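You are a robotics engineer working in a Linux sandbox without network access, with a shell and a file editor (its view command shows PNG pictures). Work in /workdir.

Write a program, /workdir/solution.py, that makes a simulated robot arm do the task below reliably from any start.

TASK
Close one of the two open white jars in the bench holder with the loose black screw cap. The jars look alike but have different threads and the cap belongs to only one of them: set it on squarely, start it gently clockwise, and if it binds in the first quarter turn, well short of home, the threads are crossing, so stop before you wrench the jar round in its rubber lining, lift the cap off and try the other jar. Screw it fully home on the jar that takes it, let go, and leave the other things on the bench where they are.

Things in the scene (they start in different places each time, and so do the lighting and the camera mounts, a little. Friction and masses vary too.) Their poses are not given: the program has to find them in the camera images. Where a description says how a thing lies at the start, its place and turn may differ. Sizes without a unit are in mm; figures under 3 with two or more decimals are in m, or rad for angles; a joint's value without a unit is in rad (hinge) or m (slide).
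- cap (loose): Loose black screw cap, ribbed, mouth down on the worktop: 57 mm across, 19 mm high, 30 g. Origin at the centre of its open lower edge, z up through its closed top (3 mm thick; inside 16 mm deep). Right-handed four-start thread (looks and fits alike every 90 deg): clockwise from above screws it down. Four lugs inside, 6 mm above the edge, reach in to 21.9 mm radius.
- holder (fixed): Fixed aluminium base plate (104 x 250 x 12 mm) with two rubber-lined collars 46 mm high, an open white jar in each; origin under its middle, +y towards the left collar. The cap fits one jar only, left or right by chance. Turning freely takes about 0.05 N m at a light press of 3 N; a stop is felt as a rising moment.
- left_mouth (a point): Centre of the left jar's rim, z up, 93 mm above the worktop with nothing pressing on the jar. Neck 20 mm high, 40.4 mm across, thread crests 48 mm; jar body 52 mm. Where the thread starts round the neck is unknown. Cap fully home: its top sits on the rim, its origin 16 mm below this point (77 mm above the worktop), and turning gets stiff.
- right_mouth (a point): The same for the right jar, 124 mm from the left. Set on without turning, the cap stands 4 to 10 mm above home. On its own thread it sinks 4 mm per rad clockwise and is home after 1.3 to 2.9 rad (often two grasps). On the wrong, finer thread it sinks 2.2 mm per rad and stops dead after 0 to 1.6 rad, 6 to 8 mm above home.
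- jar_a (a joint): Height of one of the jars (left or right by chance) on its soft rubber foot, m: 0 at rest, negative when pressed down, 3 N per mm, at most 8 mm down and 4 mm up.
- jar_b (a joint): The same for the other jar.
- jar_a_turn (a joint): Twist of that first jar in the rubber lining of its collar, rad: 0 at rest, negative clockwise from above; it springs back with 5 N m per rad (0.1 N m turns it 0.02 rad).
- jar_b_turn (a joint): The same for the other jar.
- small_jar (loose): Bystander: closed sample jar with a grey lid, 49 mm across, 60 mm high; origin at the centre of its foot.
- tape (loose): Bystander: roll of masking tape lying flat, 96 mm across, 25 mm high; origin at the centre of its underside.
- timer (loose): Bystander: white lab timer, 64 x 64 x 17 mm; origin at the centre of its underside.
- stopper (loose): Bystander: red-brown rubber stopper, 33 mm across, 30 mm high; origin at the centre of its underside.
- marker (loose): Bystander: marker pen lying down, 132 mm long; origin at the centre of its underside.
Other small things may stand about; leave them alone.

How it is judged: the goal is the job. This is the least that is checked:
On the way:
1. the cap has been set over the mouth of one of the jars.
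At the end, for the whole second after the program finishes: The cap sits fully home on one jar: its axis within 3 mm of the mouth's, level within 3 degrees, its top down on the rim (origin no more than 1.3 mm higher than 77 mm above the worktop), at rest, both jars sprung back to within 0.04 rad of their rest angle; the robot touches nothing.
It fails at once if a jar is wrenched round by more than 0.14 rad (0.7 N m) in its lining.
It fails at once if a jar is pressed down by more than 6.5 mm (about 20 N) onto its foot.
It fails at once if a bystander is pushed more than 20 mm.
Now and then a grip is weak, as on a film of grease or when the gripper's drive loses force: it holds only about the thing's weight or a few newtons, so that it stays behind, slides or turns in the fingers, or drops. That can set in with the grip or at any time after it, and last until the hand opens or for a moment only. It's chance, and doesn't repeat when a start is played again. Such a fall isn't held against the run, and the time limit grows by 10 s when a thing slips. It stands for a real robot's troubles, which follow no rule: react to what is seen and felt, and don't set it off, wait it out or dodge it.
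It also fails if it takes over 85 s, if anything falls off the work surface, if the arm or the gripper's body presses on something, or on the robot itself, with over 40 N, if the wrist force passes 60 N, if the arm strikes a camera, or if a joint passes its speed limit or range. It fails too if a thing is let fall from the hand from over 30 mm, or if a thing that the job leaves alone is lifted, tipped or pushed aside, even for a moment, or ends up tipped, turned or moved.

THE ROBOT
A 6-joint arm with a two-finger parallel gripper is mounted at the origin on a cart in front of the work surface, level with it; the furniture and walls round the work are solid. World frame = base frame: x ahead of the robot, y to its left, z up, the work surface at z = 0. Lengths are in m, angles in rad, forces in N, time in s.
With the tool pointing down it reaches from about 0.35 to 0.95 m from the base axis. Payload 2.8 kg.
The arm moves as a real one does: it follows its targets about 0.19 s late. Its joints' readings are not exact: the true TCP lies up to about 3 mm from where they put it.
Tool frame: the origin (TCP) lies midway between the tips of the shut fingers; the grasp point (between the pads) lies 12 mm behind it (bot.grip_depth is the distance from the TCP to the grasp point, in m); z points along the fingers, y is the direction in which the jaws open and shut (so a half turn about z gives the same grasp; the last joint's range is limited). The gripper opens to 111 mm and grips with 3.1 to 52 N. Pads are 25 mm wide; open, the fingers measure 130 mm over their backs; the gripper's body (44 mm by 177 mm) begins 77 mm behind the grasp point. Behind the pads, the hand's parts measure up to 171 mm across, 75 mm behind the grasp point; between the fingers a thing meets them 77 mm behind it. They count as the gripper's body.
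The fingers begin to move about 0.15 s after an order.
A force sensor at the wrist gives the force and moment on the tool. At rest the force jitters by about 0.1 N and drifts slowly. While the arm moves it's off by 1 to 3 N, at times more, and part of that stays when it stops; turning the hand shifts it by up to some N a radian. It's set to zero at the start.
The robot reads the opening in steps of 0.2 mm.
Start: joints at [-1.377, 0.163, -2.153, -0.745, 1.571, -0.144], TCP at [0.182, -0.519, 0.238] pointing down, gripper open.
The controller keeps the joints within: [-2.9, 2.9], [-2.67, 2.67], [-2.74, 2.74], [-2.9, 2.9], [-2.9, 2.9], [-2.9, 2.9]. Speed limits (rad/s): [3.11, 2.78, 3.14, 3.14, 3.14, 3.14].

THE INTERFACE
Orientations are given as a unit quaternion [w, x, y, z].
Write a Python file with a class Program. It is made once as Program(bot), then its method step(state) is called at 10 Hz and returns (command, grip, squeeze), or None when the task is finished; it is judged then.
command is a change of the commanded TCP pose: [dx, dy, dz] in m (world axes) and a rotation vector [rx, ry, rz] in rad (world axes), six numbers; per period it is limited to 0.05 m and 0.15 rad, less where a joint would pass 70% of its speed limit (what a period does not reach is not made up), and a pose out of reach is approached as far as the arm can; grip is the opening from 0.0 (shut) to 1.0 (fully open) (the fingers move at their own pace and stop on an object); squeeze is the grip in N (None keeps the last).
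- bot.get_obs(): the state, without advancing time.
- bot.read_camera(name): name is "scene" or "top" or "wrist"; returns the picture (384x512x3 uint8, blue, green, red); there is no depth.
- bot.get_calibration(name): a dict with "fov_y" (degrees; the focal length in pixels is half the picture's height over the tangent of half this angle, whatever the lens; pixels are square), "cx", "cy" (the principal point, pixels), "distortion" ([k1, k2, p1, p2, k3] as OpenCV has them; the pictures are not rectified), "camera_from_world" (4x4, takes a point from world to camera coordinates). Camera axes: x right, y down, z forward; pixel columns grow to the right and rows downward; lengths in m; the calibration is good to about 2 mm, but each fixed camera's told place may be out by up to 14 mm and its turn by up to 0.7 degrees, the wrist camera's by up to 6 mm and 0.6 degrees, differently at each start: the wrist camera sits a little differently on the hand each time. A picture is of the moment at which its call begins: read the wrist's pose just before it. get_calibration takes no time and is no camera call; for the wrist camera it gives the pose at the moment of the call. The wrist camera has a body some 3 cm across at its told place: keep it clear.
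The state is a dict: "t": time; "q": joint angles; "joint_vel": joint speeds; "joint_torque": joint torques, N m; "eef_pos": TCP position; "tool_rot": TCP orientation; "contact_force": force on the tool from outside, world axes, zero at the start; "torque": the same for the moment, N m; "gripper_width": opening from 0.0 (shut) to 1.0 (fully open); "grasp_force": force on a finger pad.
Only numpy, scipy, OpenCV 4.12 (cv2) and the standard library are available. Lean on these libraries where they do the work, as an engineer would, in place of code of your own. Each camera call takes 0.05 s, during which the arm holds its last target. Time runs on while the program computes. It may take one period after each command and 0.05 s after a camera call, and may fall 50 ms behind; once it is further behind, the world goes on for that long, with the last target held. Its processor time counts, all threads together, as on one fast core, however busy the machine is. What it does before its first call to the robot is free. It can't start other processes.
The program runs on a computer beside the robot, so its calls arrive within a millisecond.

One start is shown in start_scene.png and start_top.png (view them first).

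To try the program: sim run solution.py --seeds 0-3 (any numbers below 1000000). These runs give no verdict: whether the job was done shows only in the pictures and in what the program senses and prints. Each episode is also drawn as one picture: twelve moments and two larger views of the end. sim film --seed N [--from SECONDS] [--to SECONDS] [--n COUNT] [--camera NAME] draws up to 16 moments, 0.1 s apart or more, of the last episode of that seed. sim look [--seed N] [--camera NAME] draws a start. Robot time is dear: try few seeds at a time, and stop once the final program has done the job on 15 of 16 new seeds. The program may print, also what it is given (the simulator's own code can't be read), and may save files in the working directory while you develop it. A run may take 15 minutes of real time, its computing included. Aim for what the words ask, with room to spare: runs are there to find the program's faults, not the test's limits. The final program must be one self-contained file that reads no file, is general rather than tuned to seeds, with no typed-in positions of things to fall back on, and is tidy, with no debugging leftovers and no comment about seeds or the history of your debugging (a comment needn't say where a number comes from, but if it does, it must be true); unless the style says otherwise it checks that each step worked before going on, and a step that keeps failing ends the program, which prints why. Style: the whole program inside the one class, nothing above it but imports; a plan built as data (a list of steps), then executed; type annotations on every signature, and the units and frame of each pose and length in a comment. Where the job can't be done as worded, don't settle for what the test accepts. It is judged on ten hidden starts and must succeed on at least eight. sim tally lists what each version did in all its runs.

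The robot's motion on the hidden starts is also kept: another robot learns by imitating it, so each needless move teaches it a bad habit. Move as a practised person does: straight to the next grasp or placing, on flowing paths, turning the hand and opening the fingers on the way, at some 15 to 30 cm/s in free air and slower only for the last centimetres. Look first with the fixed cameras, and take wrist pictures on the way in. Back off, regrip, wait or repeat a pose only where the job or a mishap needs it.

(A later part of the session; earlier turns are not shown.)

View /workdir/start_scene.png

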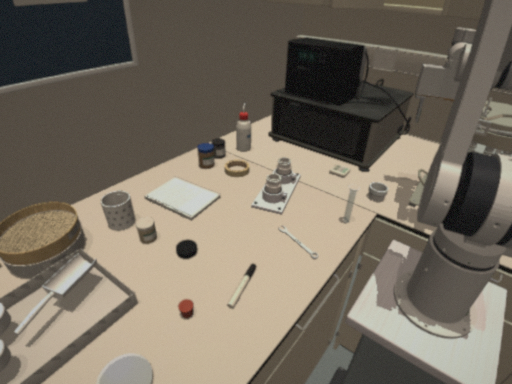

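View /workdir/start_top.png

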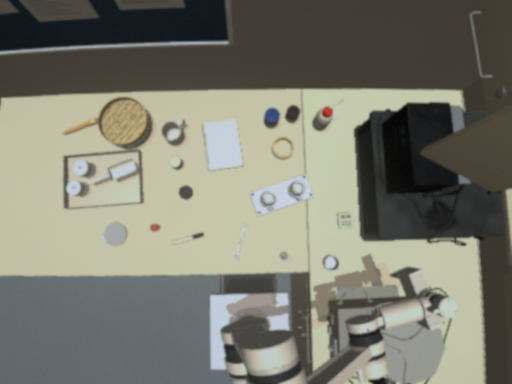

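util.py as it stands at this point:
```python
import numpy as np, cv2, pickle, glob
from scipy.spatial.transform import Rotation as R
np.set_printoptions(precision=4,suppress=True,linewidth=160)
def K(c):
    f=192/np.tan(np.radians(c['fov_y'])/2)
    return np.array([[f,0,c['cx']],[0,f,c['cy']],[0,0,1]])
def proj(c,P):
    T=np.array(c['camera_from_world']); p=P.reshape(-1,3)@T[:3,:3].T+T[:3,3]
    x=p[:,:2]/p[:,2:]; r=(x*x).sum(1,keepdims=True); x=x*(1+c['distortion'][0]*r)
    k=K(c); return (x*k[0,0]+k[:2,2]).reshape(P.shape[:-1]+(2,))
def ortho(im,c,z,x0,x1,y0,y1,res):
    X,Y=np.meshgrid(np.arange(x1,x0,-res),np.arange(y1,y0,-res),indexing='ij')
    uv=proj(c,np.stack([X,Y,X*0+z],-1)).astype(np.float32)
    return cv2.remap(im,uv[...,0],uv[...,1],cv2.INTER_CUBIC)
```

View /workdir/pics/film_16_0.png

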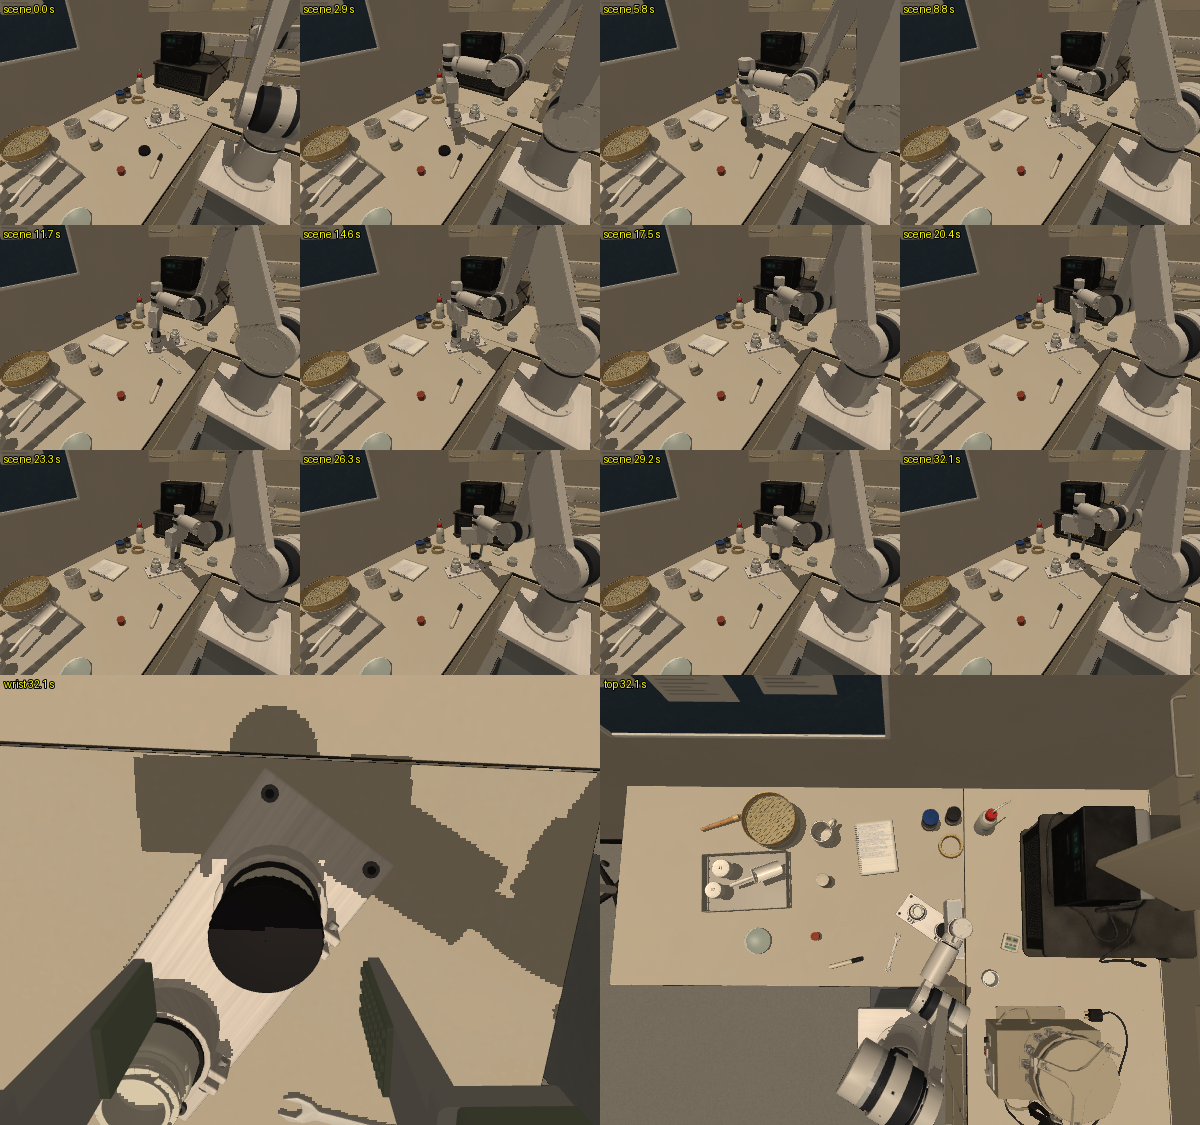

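```bash
cd /workdir; cat > pics.py <<'E'
from util import *
import sys
log,pics,looks=pickle.load(open('e/'+sys.argv[1],'rb'));t0,t1=map(float,sys.argv[2:4]);crop=len(sys.argv)>4
P=[p for p in pics if t0<=p[2]['t']<=t1]; P=P[::-(-len(P)//16)]
ims=[]
for n,tag,st,c,im in P:
    im=(255*(im/255.)**.6).astype('u1')
    im=cv2.resize(im[160:384,110:340],None,fx=2,fy=2,interpolation=cv2.INTER_CUBIC) if crop else im.copy()
    ims.append(cv2.putText(im,'%s %.1f'%(tag,st['t']),(5,20),0,.7,(0,0,255),2))
while len(ims)%4: ims.append(ims[0]*0)
cv2.imwrite('o.png',np.vstack([np.hstack(ims[i:i+4]) for i in range(0,len(ims),4)]))
E
python3 pics.py r_8646475940.pkl 14 21.5 c
```

View /workdir/o.png

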